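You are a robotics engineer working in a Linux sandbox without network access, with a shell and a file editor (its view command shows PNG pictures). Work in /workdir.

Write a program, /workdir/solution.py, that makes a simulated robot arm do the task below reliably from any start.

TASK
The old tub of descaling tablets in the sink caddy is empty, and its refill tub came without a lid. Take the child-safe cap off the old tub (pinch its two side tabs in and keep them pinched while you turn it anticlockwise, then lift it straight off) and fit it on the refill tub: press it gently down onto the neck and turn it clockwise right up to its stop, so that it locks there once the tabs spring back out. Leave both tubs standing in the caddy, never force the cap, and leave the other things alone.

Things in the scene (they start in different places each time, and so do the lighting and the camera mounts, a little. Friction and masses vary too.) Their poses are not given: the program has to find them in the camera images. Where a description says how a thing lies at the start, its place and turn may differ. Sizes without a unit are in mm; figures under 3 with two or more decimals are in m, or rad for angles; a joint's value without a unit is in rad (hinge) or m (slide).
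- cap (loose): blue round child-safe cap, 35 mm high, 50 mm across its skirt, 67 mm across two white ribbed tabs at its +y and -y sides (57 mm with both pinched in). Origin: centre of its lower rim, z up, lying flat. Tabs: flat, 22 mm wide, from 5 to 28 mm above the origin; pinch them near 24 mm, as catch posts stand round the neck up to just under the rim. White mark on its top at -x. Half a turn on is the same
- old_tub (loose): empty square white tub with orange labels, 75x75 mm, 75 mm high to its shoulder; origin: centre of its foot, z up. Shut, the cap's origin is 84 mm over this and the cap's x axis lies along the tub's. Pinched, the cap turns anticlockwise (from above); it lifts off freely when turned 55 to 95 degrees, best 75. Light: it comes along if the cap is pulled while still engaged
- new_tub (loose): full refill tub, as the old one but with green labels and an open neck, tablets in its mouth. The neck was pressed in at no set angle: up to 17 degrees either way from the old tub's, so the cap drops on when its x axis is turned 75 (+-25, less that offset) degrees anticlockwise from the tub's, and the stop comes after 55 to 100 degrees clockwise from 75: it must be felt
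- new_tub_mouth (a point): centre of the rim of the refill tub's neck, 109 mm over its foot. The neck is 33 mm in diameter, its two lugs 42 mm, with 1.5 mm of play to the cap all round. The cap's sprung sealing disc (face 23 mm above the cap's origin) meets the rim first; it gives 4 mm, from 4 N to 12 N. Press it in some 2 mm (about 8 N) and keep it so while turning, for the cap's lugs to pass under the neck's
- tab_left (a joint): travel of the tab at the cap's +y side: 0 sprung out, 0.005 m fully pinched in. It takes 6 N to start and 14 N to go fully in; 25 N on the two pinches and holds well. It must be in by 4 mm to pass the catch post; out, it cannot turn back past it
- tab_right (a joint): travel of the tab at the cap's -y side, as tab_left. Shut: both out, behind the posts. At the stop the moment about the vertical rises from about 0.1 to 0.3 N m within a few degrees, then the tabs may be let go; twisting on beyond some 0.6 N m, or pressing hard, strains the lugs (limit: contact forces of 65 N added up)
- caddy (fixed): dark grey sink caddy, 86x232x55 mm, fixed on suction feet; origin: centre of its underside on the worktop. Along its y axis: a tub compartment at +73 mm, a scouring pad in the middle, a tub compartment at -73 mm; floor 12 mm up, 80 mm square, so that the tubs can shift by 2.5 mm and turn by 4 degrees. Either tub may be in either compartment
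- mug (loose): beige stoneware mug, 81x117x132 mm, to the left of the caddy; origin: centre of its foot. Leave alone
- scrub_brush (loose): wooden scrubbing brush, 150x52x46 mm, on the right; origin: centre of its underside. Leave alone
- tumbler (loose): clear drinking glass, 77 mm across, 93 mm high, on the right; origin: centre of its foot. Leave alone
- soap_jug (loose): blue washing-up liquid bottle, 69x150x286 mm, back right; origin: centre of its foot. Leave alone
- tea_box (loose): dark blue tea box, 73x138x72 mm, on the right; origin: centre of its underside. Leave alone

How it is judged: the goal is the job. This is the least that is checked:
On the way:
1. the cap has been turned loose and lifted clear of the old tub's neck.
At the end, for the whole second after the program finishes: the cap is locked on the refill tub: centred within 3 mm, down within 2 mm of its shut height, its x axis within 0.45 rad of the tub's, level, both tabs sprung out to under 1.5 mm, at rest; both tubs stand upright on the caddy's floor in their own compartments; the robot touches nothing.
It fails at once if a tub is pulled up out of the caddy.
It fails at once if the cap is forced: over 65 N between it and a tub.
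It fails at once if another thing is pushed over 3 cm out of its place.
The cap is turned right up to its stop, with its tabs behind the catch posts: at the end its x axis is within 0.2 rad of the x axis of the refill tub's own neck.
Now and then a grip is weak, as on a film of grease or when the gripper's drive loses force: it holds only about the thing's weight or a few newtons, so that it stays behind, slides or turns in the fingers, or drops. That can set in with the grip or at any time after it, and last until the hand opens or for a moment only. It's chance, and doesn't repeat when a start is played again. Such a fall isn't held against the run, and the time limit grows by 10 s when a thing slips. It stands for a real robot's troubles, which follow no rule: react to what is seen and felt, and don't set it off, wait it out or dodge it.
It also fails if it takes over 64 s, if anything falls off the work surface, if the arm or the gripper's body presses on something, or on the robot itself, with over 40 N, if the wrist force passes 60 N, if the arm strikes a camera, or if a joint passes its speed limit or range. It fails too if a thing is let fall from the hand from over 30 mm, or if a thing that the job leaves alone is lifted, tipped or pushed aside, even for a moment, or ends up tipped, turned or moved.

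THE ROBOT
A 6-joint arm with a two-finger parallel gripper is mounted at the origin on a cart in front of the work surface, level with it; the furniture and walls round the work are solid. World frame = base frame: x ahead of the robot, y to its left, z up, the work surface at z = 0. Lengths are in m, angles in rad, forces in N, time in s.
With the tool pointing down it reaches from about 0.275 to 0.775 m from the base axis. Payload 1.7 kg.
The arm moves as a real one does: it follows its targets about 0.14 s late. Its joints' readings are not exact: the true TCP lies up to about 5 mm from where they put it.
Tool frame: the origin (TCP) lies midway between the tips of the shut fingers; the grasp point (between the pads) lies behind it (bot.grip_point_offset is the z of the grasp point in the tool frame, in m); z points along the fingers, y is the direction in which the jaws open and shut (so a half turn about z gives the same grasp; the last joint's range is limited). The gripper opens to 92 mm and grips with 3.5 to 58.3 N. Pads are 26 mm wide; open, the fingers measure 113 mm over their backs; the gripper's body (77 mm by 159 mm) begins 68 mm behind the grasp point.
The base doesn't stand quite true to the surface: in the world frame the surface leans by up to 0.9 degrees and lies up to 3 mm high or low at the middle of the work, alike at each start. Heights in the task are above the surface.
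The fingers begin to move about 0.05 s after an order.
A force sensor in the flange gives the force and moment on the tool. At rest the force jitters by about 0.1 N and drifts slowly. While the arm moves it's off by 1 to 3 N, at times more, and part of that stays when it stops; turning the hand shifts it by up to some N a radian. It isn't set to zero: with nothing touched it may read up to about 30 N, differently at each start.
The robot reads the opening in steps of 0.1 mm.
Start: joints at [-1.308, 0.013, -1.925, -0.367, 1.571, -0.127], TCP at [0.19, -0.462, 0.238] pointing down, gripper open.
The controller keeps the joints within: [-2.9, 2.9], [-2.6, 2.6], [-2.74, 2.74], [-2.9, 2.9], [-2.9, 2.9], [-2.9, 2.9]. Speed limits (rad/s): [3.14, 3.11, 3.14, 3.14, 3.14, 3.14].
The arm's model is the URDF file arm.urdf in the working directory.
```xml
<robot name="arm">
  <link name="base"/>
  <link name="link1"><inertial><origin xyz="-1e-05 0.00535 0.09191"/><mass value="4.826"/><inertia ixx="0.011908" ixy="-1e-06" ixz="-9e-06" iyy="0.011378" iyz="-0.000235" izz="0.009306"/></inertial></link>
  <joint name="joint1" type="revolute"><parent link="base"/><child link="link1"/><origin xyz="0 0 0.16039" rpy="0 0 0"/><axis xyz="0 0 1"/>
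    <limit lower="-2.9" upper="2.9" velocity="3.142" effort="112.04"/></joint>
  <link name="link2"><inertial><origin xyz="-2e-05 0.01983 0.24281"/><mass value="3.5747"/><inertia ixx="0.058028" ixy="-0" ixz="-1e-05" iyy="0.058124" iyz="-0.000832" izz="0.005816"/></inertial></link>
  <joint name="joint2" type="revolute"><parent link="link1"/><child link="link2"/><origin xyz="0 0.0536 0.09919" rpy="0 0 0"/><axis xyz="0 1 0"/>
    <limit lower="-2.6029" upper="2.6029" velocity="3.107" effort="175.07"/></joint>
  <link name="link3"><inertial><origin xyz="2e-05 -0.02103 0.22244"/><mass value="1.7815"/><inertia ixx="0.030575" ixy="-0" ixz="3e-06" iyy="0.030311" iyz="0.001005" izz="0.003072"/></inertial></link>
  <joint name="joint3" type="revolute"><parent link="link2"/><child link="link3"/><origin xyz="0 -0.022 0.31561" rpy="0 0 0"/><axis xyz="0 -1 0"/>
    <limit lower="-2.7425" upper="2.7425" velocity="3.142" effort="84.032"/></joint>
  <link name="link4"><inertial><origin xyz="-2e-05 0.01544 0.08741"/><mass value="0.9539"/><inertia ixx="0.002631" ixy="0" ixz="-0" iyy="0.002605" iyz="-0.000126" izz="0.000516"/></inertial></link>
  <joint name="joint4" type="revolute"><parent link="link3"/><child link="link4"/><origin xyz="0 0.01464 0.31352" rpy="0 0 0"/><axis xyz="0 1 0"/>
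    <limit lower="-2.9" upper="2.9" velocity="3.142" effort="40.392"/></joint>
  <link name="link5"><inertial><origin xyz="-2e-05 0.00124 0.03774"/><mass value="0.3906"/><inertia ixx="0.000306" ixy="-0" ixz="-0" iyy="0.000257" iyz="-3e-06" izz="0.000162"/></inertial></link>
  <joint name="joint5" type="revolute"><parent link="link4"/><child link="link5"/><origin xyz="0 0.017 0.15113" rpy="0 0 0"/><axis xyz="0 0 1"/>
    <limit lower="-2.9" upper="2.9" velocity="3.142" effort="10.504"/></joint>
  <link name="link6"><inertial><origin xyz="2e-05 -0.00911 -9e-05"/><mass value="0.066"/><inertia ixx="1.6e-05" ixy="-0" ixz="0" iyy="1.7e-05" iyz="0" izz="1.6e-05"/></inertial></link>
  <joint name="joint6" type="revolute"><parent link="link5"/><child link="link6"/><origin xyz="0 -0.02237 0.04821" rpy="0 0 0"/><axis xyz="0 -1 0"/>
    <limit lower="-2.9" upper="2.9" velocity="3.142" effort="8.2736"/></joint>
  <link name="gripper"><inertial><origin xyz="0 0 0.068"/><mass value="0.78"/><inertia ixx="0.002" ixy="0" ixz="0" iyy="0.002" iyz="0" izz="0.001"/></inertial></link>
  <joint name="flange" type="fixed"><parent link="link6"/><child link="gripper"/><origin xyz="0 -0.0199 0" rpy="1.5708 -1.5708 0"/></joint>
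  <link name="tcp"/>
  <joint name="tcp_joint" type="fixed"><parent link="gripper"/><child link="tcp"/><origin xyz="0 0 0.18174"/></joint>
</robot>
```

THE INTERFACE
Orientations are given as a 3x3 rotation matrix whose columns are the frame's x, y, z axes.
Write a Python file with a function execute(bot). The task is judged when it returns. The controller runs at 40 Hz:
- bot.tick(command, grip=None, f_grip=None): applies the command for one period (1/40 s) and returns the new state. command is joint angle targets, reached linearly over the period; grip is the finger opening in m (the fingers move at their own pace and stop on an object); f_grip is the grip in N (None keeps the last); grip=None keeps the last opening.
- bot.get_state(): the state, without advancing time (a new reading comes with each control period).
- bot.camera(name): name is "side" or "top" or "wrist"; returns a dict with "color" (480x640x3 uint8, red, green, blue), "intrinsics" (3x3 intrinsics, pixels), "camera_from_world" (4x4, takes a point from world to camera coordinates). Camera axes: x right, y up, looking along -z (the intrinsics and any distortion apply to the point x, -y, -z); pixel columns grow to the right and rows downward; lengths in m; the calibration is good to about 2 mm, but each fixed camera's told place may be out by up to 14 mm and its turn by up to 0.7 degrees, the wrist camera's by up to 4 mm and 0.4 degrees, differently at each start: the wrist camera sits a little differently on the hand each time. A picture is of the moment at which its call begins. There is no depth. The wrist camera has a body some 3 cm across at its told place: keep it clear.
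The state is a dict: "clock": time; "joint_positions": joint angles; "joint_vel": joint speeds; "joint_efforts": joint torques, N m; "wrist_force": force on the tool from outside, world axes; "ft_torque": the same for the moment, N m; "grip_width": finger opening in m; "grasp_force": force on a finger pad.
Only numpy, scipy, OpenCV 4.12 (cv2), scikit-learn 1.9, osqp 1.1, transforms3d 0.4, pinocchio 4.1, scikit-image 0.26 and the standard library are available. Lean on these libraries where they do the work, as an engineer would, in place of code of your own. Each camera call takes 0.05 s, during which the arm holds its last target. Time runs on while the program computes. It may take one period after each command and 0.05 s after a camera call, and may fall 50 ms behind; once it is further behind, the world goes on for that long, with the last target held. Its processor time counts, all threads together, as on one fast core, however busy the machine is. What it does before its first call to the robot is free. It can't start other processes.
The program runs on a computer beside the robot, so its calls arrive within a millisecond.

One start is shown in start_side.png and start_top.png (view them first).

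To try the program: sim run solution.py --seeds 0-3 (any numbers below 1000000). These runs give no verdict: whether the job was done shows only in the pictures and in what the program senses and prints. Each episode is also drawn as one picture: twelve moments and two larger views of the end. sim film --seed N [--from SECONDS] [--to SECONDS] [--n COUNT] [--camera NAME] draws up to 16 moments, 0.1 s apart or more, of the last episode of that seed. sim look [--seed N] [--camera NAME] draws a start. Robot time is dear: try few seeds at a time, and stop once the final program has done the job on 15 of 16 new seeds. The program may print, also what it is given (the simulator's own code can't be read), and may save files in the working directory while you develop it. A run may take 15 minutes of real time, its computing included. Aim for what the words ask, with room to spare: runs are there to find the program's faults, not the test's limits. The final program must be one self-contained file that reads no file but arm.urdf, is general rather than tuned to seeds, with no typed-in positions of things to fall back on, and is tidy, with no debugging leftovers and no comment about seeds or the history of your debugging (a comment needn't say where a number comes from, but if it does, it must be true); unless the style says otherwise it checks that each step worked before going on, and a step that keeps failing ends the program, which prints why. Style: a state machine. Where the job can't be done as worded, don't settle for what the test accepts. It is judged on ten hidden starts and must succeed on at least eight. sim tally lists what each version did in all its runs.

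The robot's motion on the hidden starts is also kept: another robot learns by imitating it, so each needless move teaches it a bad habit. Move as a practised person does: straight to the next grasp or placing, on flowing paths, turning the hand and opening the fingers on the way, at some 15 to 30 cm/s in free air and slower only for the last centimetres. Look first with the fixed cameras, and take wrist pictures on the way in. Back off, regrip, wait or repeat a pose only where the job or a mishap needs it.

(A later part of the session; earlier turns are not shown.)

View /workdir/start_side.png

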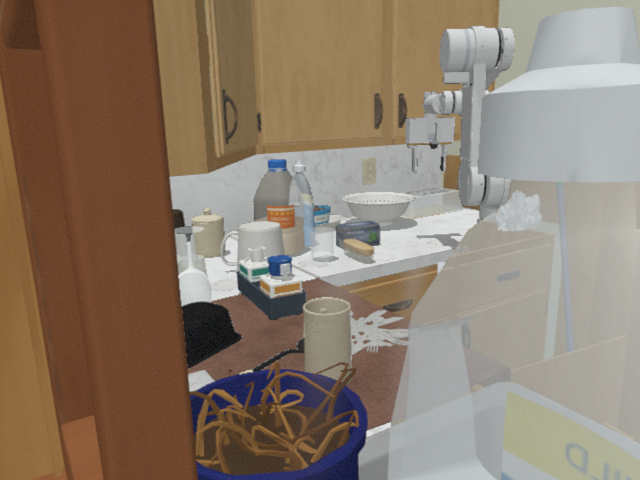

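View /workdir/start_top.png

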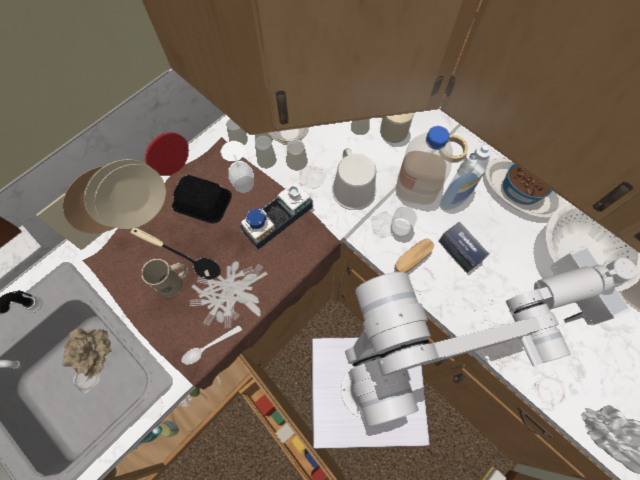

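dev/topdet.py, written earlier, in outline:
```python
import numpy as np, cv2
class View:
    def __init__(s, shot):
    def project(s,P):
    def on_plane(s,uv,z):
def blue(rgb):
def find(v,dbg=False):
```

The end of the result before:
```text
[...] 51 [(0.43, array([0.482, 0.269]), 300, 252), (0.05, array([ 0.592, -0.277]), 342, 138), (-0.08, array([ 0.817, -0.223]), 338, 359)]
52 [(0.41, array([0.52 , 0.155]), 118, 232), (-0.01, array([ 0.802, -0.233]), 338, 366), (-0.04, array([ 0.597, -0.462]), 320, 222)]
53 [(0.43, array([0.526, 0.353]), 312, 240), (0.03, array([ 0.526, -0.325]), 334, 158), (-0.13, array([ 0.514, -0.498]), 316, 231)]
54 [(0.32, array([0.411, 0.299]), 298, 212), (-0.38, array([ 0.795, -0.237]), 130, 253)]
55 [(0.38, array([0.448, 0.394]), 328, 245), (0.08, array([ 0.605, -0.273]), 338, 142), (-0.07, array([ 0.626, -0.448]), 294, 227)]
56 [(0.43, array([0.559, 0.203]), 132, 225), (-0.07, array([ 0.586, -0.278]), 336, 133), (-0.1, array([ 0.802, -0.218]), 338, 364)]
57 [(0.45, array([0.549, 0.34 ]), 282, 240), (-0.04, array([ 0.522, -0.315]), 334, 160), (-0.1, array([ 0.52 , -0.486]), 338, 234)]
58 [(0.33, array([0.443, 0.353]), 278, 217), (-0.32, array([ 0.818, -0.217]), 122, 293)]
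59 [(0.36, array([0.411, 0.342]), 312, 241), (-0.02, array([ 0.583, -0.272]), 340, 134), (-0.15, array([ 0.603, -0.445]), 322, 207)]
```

```bash
cd /workdir; cat > dev/lib.py <<'E'
import pinocchio as pin, pickle, time
from scipy.spatial.transform import Rotation as Rot
m=pin.buildModelFromUrdf('arm.urdf'); d=m.createData(); f=m.getFrameId('tcp')
def fk(q):
    pin.framesForwardKinematics(m,d,np.asarray(q,float)); return d.oMf[f].homogeneous.copy()
def down(y):
    c,s=np.cos(y),np.sin(y); return np.array([[c,s,0],[s,-c,0],[0,0,-1.]])
def ik(p,y,q):
    q=q.copy();R=down(y)
    for _ in range(8):
        T=fk(q);e=np.r_[p-T[:3,3],pin.log3(R@T[:3,:3].T)]
        if abs(e).max()<1e-6:break
        q+=np.linalg.solve(pin.computeFrameJacobian(m,d,q,f,pin.LOCAL_WORLD_ALIGNED),e)
    return q
E
(sed '/^if __name__/,$d' dev/topdet.py; cat dev/lib.py; cat <<'E'
def execute(bot):
    np.set_printoptions(precision=4,suppress=True)
    top=bot.camera('top'); sc,p,th,_=find(View(top))[0]
    u=np.array([np.cos(th),np.sin(th),0]); yaw=(th)%np.pi-np.pi/2
    S={'q':bot.get_state()['joint_positions']};T=fk(S['q']);S['x']=np.r_[T[:3,3],np.arctan2(T[1,0],T[0,0])]
    shots=[];log=[]
    def shot():
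        s=bot.get_state();c=bot.camera('wrist');c['s']=s;shots.append(c)
        print(s['clock'],(np.linalg.inv(fk(s['joint_positions']))@np.linalg.inv(c['camera_from_world']))[:3].ravel())
    def go(x,T,at=()):
        n=int(T*40);a=S['x'];x=np.array(x)
        for i in range(1,n+1):
            t=i/n;s=t**3*(10-15*t+6*t*t);y=a+(x-a)*s
            S['q']=ik(y[:3],y[3],S['q']);st=bot.tick(S['q']);log.append((y,st))
            if i in [int(k*n) for k in at]:shot()
        S['x']=x
    def rest():
        for i in range(10):log.append((S['x'],bot.tick(S['q'])))
        shot()
    mid=p+.073*u;new=p+.146*u
    go([mid[0],mid[1],.24,yaw],3.5,(.6,.7,.8));rest()
    go([p[0],p[1],.19,yaw],1,(.5,));rest()
    go([p[0],p[1],.15,yaw],.7);rest()
    go([p[0],p[1],.16,yaw+1.31],1.2);rest()
    go([new[0],new[1],.16,yaw+1.31],1.2,(.5,));rest()
    go([new[0],new[1],.15,yaw],1.2);rest()
    pickle.dump(dict(top=top,shots=shots,log=log,p=p,th=th),open('dev/p1_%d.pkl'%round(np.degrees(th)),'wb'))
E
) > dev/probe1.py; sim run dev/probe1.py --seeds 0; sim run dev/probe1.py --seeds 5-6; ls dev/*.pkl
python -c "
import pickle,cv2,numpy as np,glob
for g in glob.glob('dev/p1_*.pkl'):
    S=pickle.load(open(g,'rb'))['shots'];I=[s['color'][...,::-1] for s in S];I+=[I[0]*0]*(12-len(I))
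    cv2.imwrite(g[:-4]+'.png',np.vstack([np.hstack(I[i*3:i*3+3]) for i in range(4)]))"
```

```text
seed 0: ran (12.2 s)
  peaks (forces smoothed over 0.04 s; joint_speed as a share of its limit): {'wrist_N': 1.36, 'joint_speed': 0.63}
  printed:
    2.15 [-0.0001  0.961   0.2764  0.0766  1.      0.0003 -0.0005 -0.0023 -0.0005
      0.2764 -0.961  -0.1606]
    2.55 [-0.0002  0.961   0.2764  0.0766  1.      0.0003 -0.0005 -0.0023 -0.0005
      0.2764 -0.961  -0.1605]
    2.95 [-0.0002  0.961   0.2764  0.0766  1.      0.0003 -0.0005 -0.0024 -0.0005
      0.2764 -0.961  -0.1606]
    3.95 [-0.0001  0.961   0.2764  0.0766  1.      0.0003 -0.0005 -0.0024 -0.0005
      0.2764 -0.961  -0.1606]
    4.5 [-0.0001  0.961   0.2765  0.0766  1.      0.0003 -0.0005 -0.0023 -0.0005
      0.2765 -0.961  -0.1605]
    5.3 [-0.0001  0.961   0.2764  0.0766  1.      0.0003 -0.0005 -0.0024 -0.0005
      0.2764 -0.961  -0.1605]
    6.3 [-0.0001  0.961   0.2764  0.0766  1.      0.0003 -0.0005 -0.0024 -0.0005
      0.2764 -0.961  -0.1605]
    7.8 [-0.0002  0.961   0.2764  0.0766  1.      0.0003 -0.0005 -0.0023 -0.0005
      0.2764 -0.961  -0.1606]
    8.45 [-0.0002  0.961   0.2764  0.0766  1.      0.0003 -0.0005 -0.0023 -0.0005
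      0.2764 -0.961  -0.1606]
    9.35 [-0.0001  0.961   0.2764  0.0766  1.      0.0003 -0.0005 -0.0023 -0.0006
      0.2764 -0.961  -0.1606]
    10.85 [-0.0001  0.961   0.2765  0.0766  1.      0.0003 -0.0005 -0.0023 -0.0005
      0.2765 -0.961  -0.1605]
seed 0 drawn, picture: /workdir/pics/film_2_0.png
1 run
seed 5: ran (12.2 s)
  peaks (forces smoothed over 0.04 s; joint_speed as a share of its limit): {'wrist_N': 1.26, 'joint_speed': 0.63}
  printed:
    2.15 [-0.0002  0.961   0.2764  0.0766  1.      0.0003 -0.0005 -0.0023 -0.0005
      0.2764 -0.961  -0.1605]
    2.55 [-0.0002  0.961   0.2764  0.0766  1.      0.0003 -0.0005 -0.0023 -0.0006
      0.2764 -0.961  -0.1606]
    2.95 [-0.0002  0.961   0.2764  0.0766  1.      0.0003 -0.0005 -0.0024 -0.0005
      0.2764 -0.961  -0.1606]
    3.95 [-0.0002  0.961   0.2764  0.0766  1.      0.0003 -0.0005 -0.0023 -0.0005
      0.2764 -0.961  -0.1605]
    4.5 [-0.0001  0.961   0.2764  0.0766  1.      0.0003 -0.0005 -0.0023 -0.0005
      0.2764 -0.961  -0.1605]
    5.3 [-0.0002  0.961   0.2764  0.0766  1.      0.0003 -0.0005 -0.0023 -0.0005
      0.2764 -0.961  -0.1605]
    6.3 [-0.0002  0.961   0.2765  0.0766  1.      0.0003 -0.0004 -0.0023 -0.0005
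      0.2765 -0.961  -0.1605]
    7.8 [-0.0001  0.961   0.2764  0.0766  1.      0.0003 -0.0005 -0.0023 -0.0005
      0.2764 -0.961  -0.1606]
    8.45 [-0.0001  0.961   0.2764  0.0766  1.      0.0003 -0.0005 -0.0024 -0.0005
      0.2764 -0.961  -0.1605]
    9.35 [-0.0002  0.961   0.2764  0.0766  1.      0.0003 -0.0005 -0.0023 -0.0005
      0.2764 -0.961  -0.1605]
    10.85 [-0.0001  0.961   0.2764  0.0766  1.      0.0003 -0.0005 -0.0024 -0.0005
      0.2764 -0.961  -0.1606]
seed 6: ran (12.2 s)
  peaks (forces smoothed over 0.04 s; joint_speed as a share of its limit): {'wrist_N': 1.34, 'joint_speed': 0.63}
  printed:
    2.15 [-0.0001  0.961   0.2764  0.0766  1.      0.0003 -0.0005 -0.0024 -0.0005
      0.2764 -0.961  -0.1605]
    2.55 [-0.0002  0.961   0.2764  0.0766  1.      0.0003 -0.0005 -0.0023 -0.0005
      0.2764 -0.961  -0.1606]
    2.95 [-0.0002  0.961   0.2764  0.0766  1.      0.0003 -0.0005 -0.0023 -0.0005
      0.2764 -0.961  -0.1605]
    3.95 [-0.0002  0.961   0.2764  0.0766  1.      0.0003 -0.0005 -0.0023 -0.0005
      0.2764 -0.961  -0.1605]
    4.5 [-0.0002  0.961   0.2764  0.0766  1.      0.0003 -0.0005 -0.0023 -0.0005
      0.2764 -0.961  -0.1605]
    5.3 [-0.0002  0.961   0.2764  0.0766  1.      0.0003 -0.0005 -0.0023 -0.0005
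      0.2764 -0.961  -0.1606]
    6.3 [-0.0002  0.961   0.2764  0.0766  1.      0.0003 -0.0005 -0.0024 -0.0005
      0.2764 -0.961  -0.1606]
    7.8 [-0.0001  0.961   0.2764  0.0766  1.      0.0003 -0.0005 -0.0023 -0.0005
      0.2764 -0.961  -0.1606]
    8.45 [-0.0001  0.961   0.2764  0.0766  1.      0.0003 -0.0005 -0.0023 -0.0005
      0.2764 -0.961  -0.1605]
    9.35 [-0.0001  0.961   0.2764  0.0766  1.      0.0003 -0.0005 -0.0023 -0.0005
      0.2764 -0.961  -0.1606]
    10.85 [-0.0002  0.961   0.2764  0.0766  1.      0.0003 -0.0005 -0.0024 -0.0005
      0.2764 -0.961  -0.1605]
seed 5 drawn, picture: /workdir/pics/film_4_5.png
seed 6 drawn, picture: /workdir/pics/film_4_6.png
2 run
dev/p0.pkl
dev/p1_120.pkl
dev/p1_286.pkl
dev/p1_312.pkl
```

View /workdir/dev/p1_120.png

View /workdir/dev/p1_286.png

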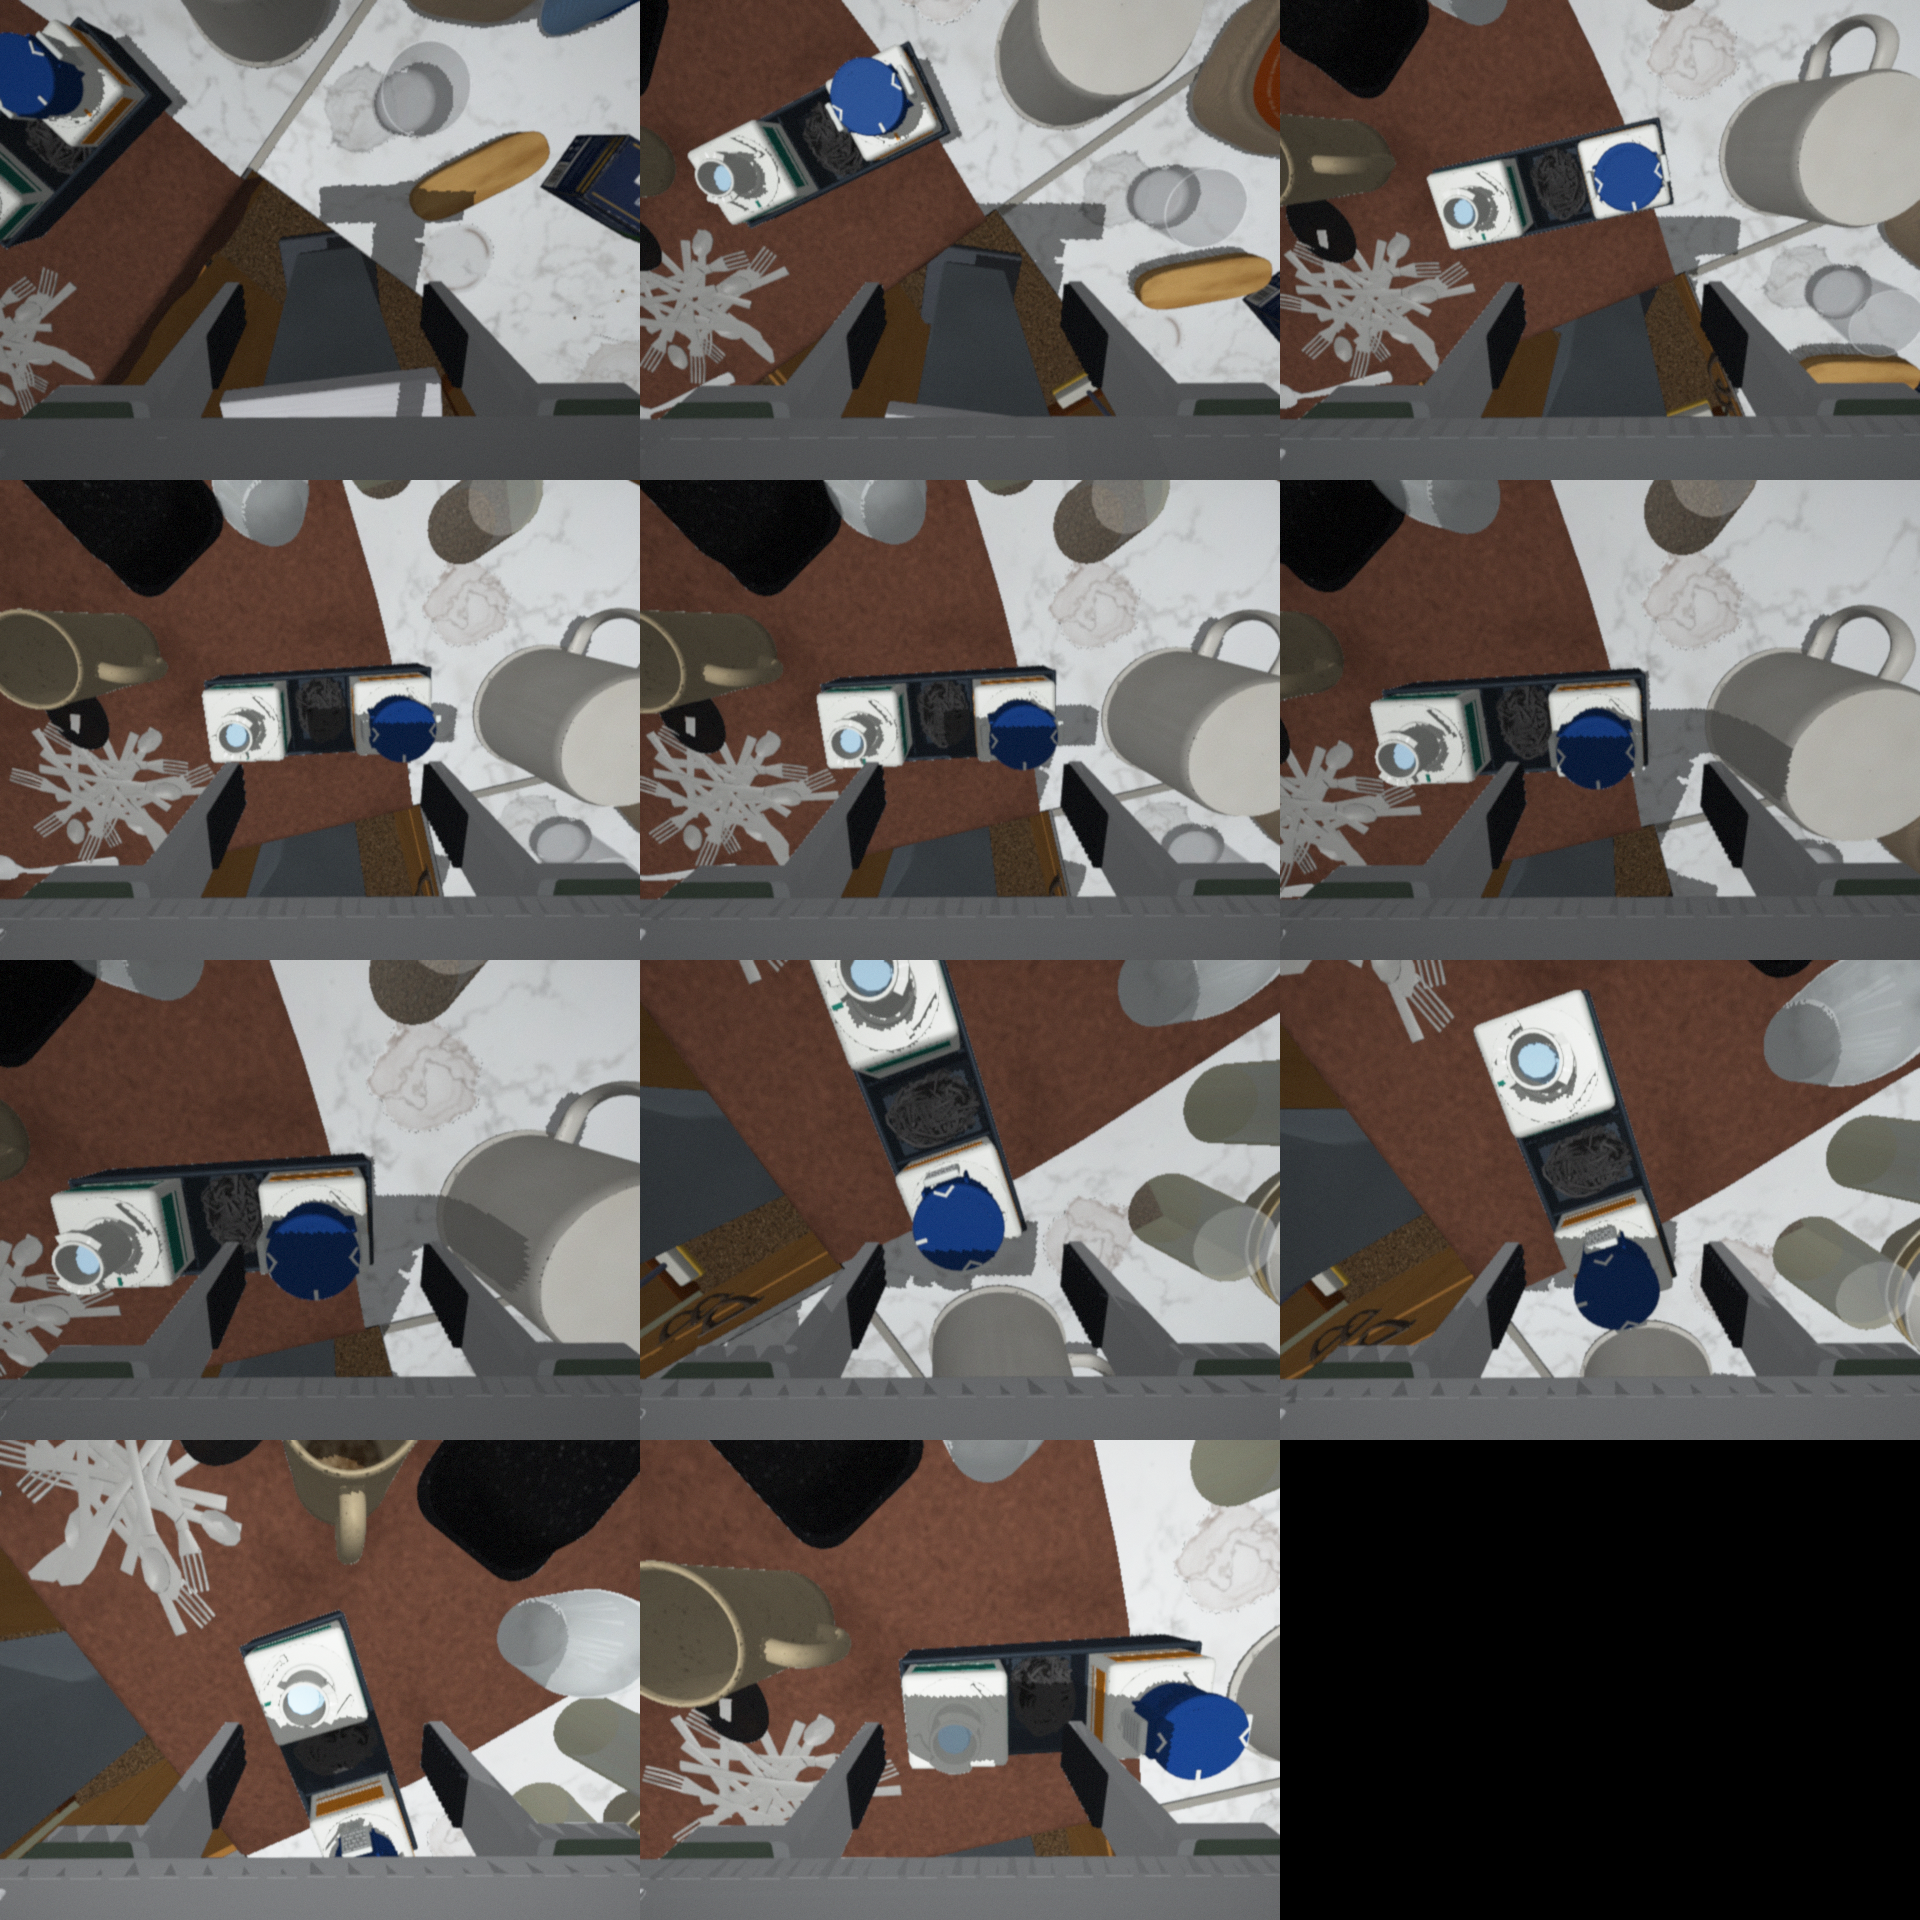

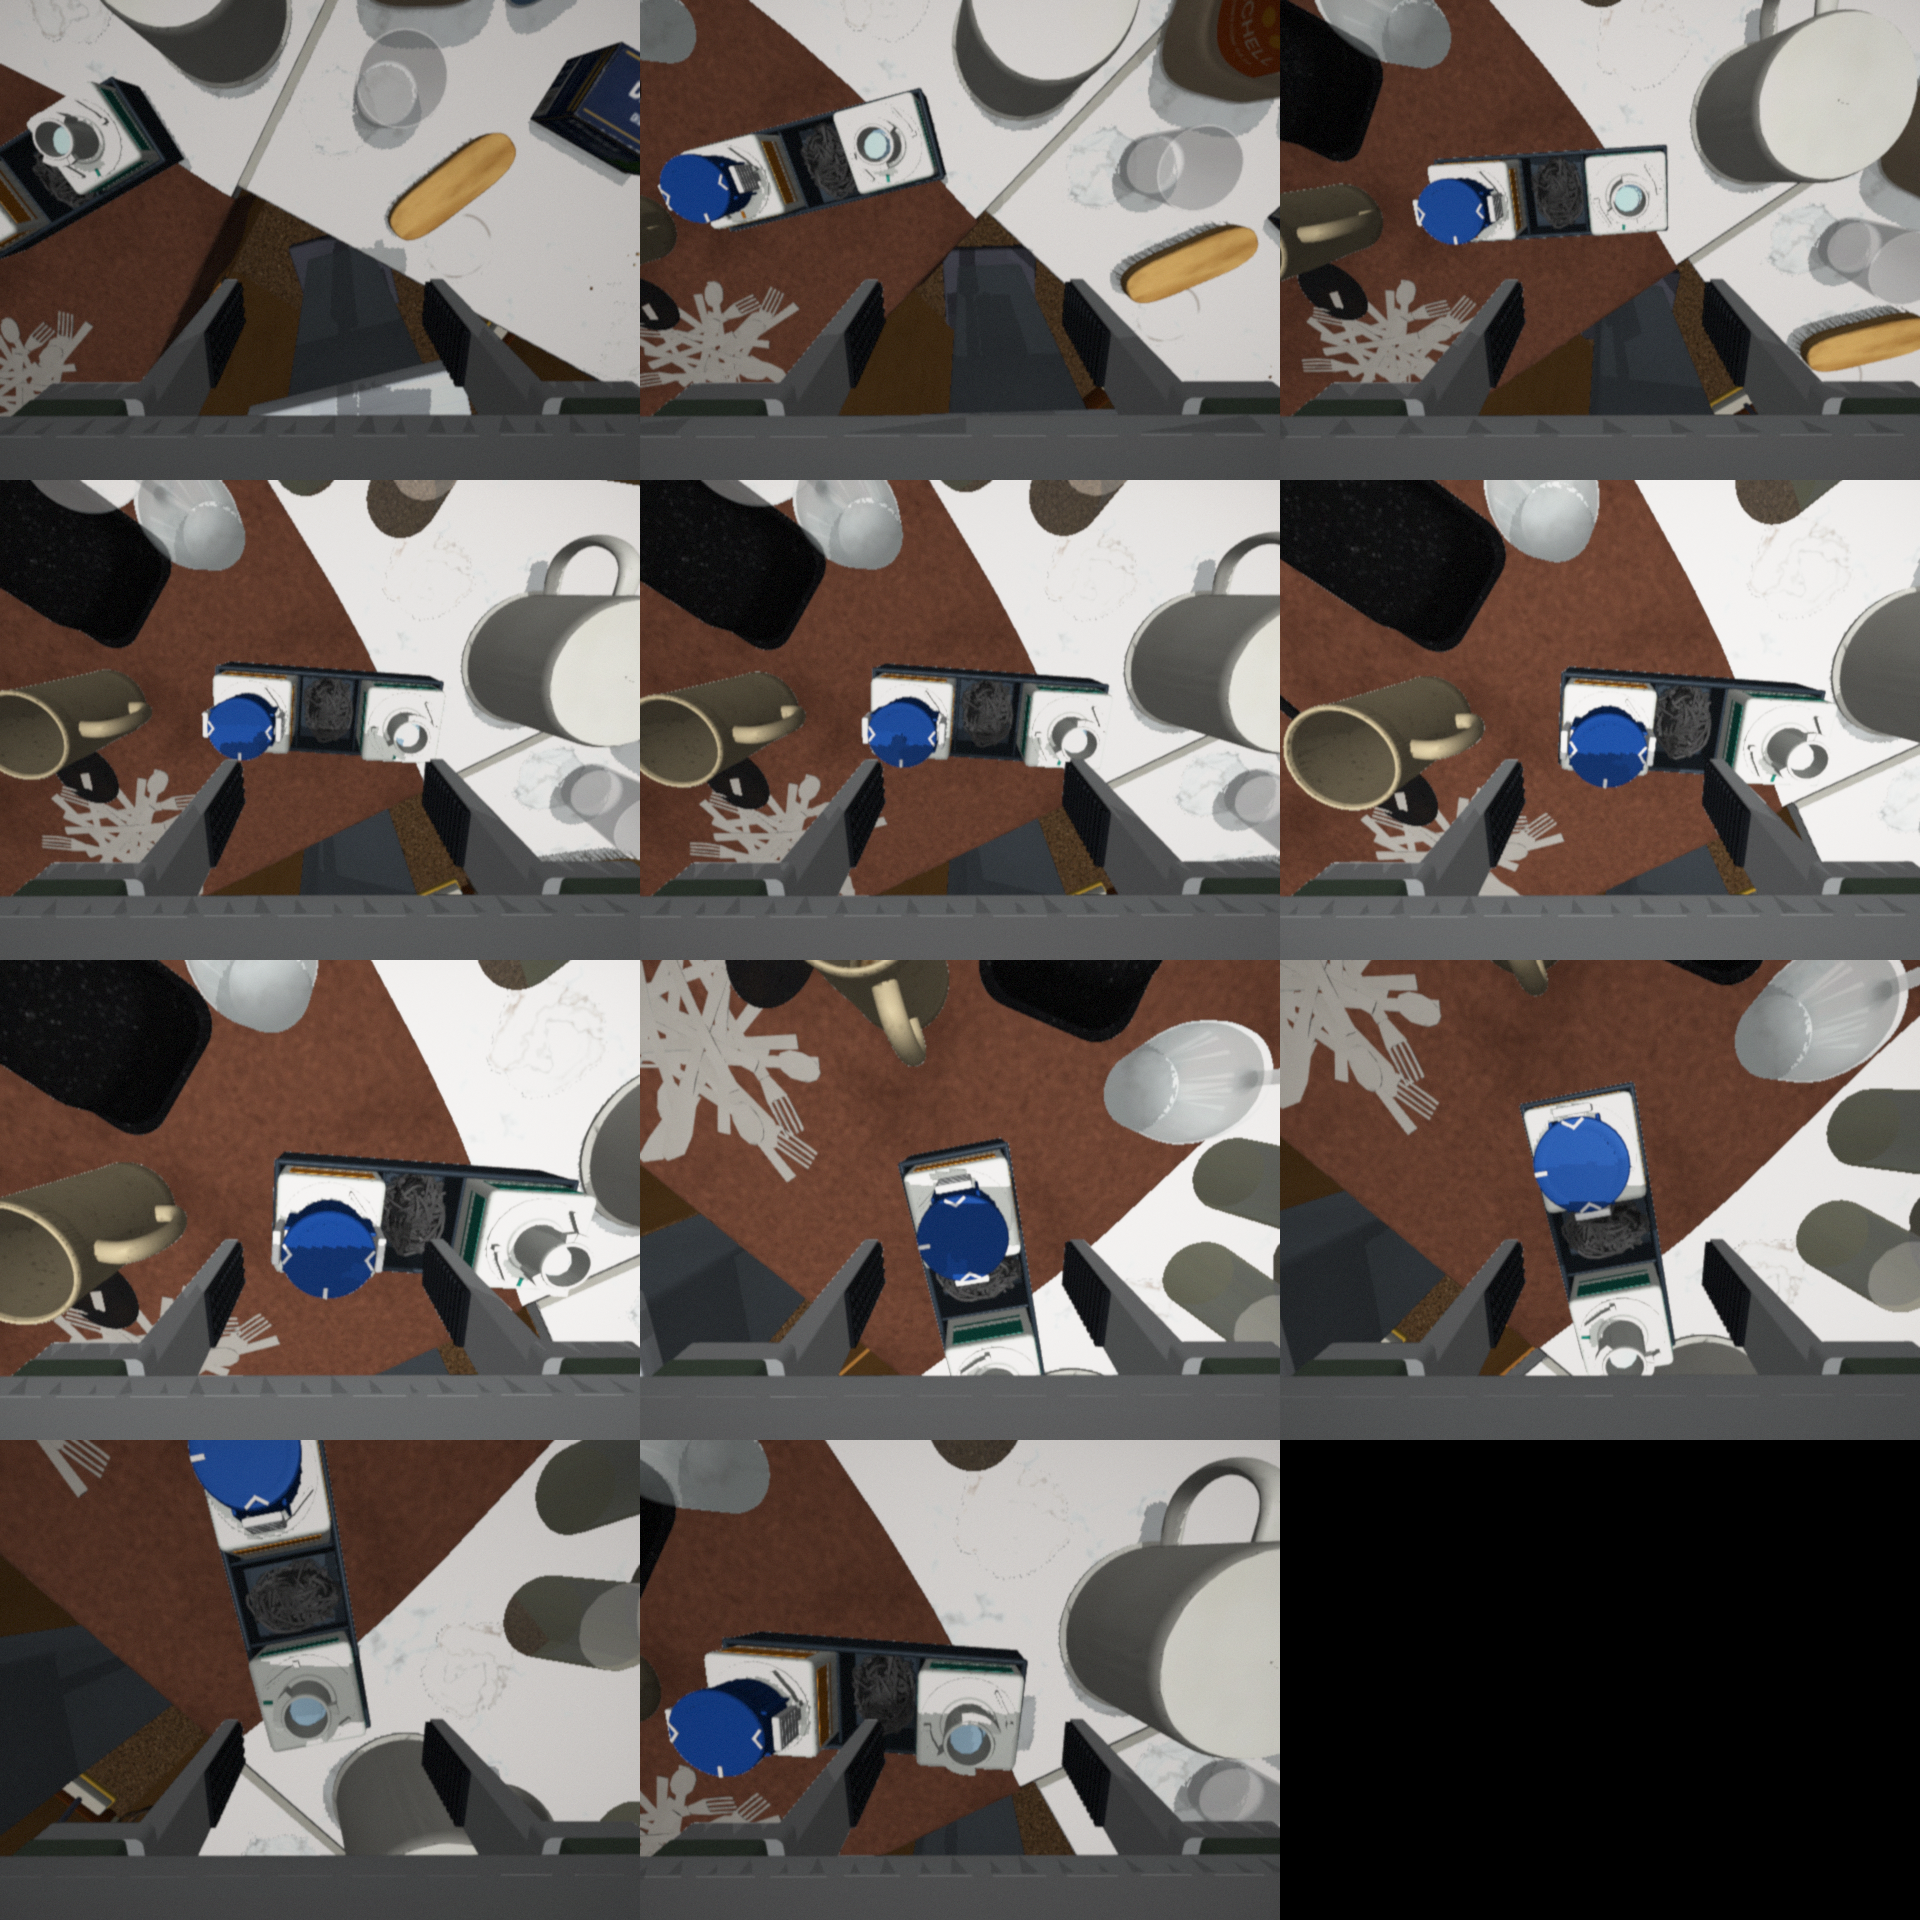

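```bash
cd /workdir; cat > dev/z.py <<'E'
import pickle,cv2,numpy as np,glob,sys
sys.path.insert(0,'dev')
from topdet import *
rows=[];rows2=[]
for g in sorted(glob.glob('dev/p1_*.pkl')):
    D=pickle.load(open(g,'rb'));p=D['p'];th=D['th'];new=p+.146*np.array([np.cos(th),np.sin(th),0])
    for c,z,R,idx in((new,.11,rows,(1,2,3,5,9)),(p,.125,rows2,(1,2,5,6,7))):
      r=[]
      for i in idx:
        v=View(D['shots'][i]);uv=v.project(np.array([c[0],c[1],z]))
        r.append(cv2.resize(cv2.getRectSubPix(v.rgb,(128,128),tuple(np.round(uv)+.5)),None,fx=3,fy=3,interpolation=cv2.INTER_CUBIC)[...,::-1])
      R.append(np.hstack(r))
cv2.imwrite('dev/a.png',np.vstack(rows));cv2.imwrite('dev/b.png',np.vstack(rows2))
E
python dev/z.py
```

View /workdir/dev/a.png

View /workdir/dev/b.png

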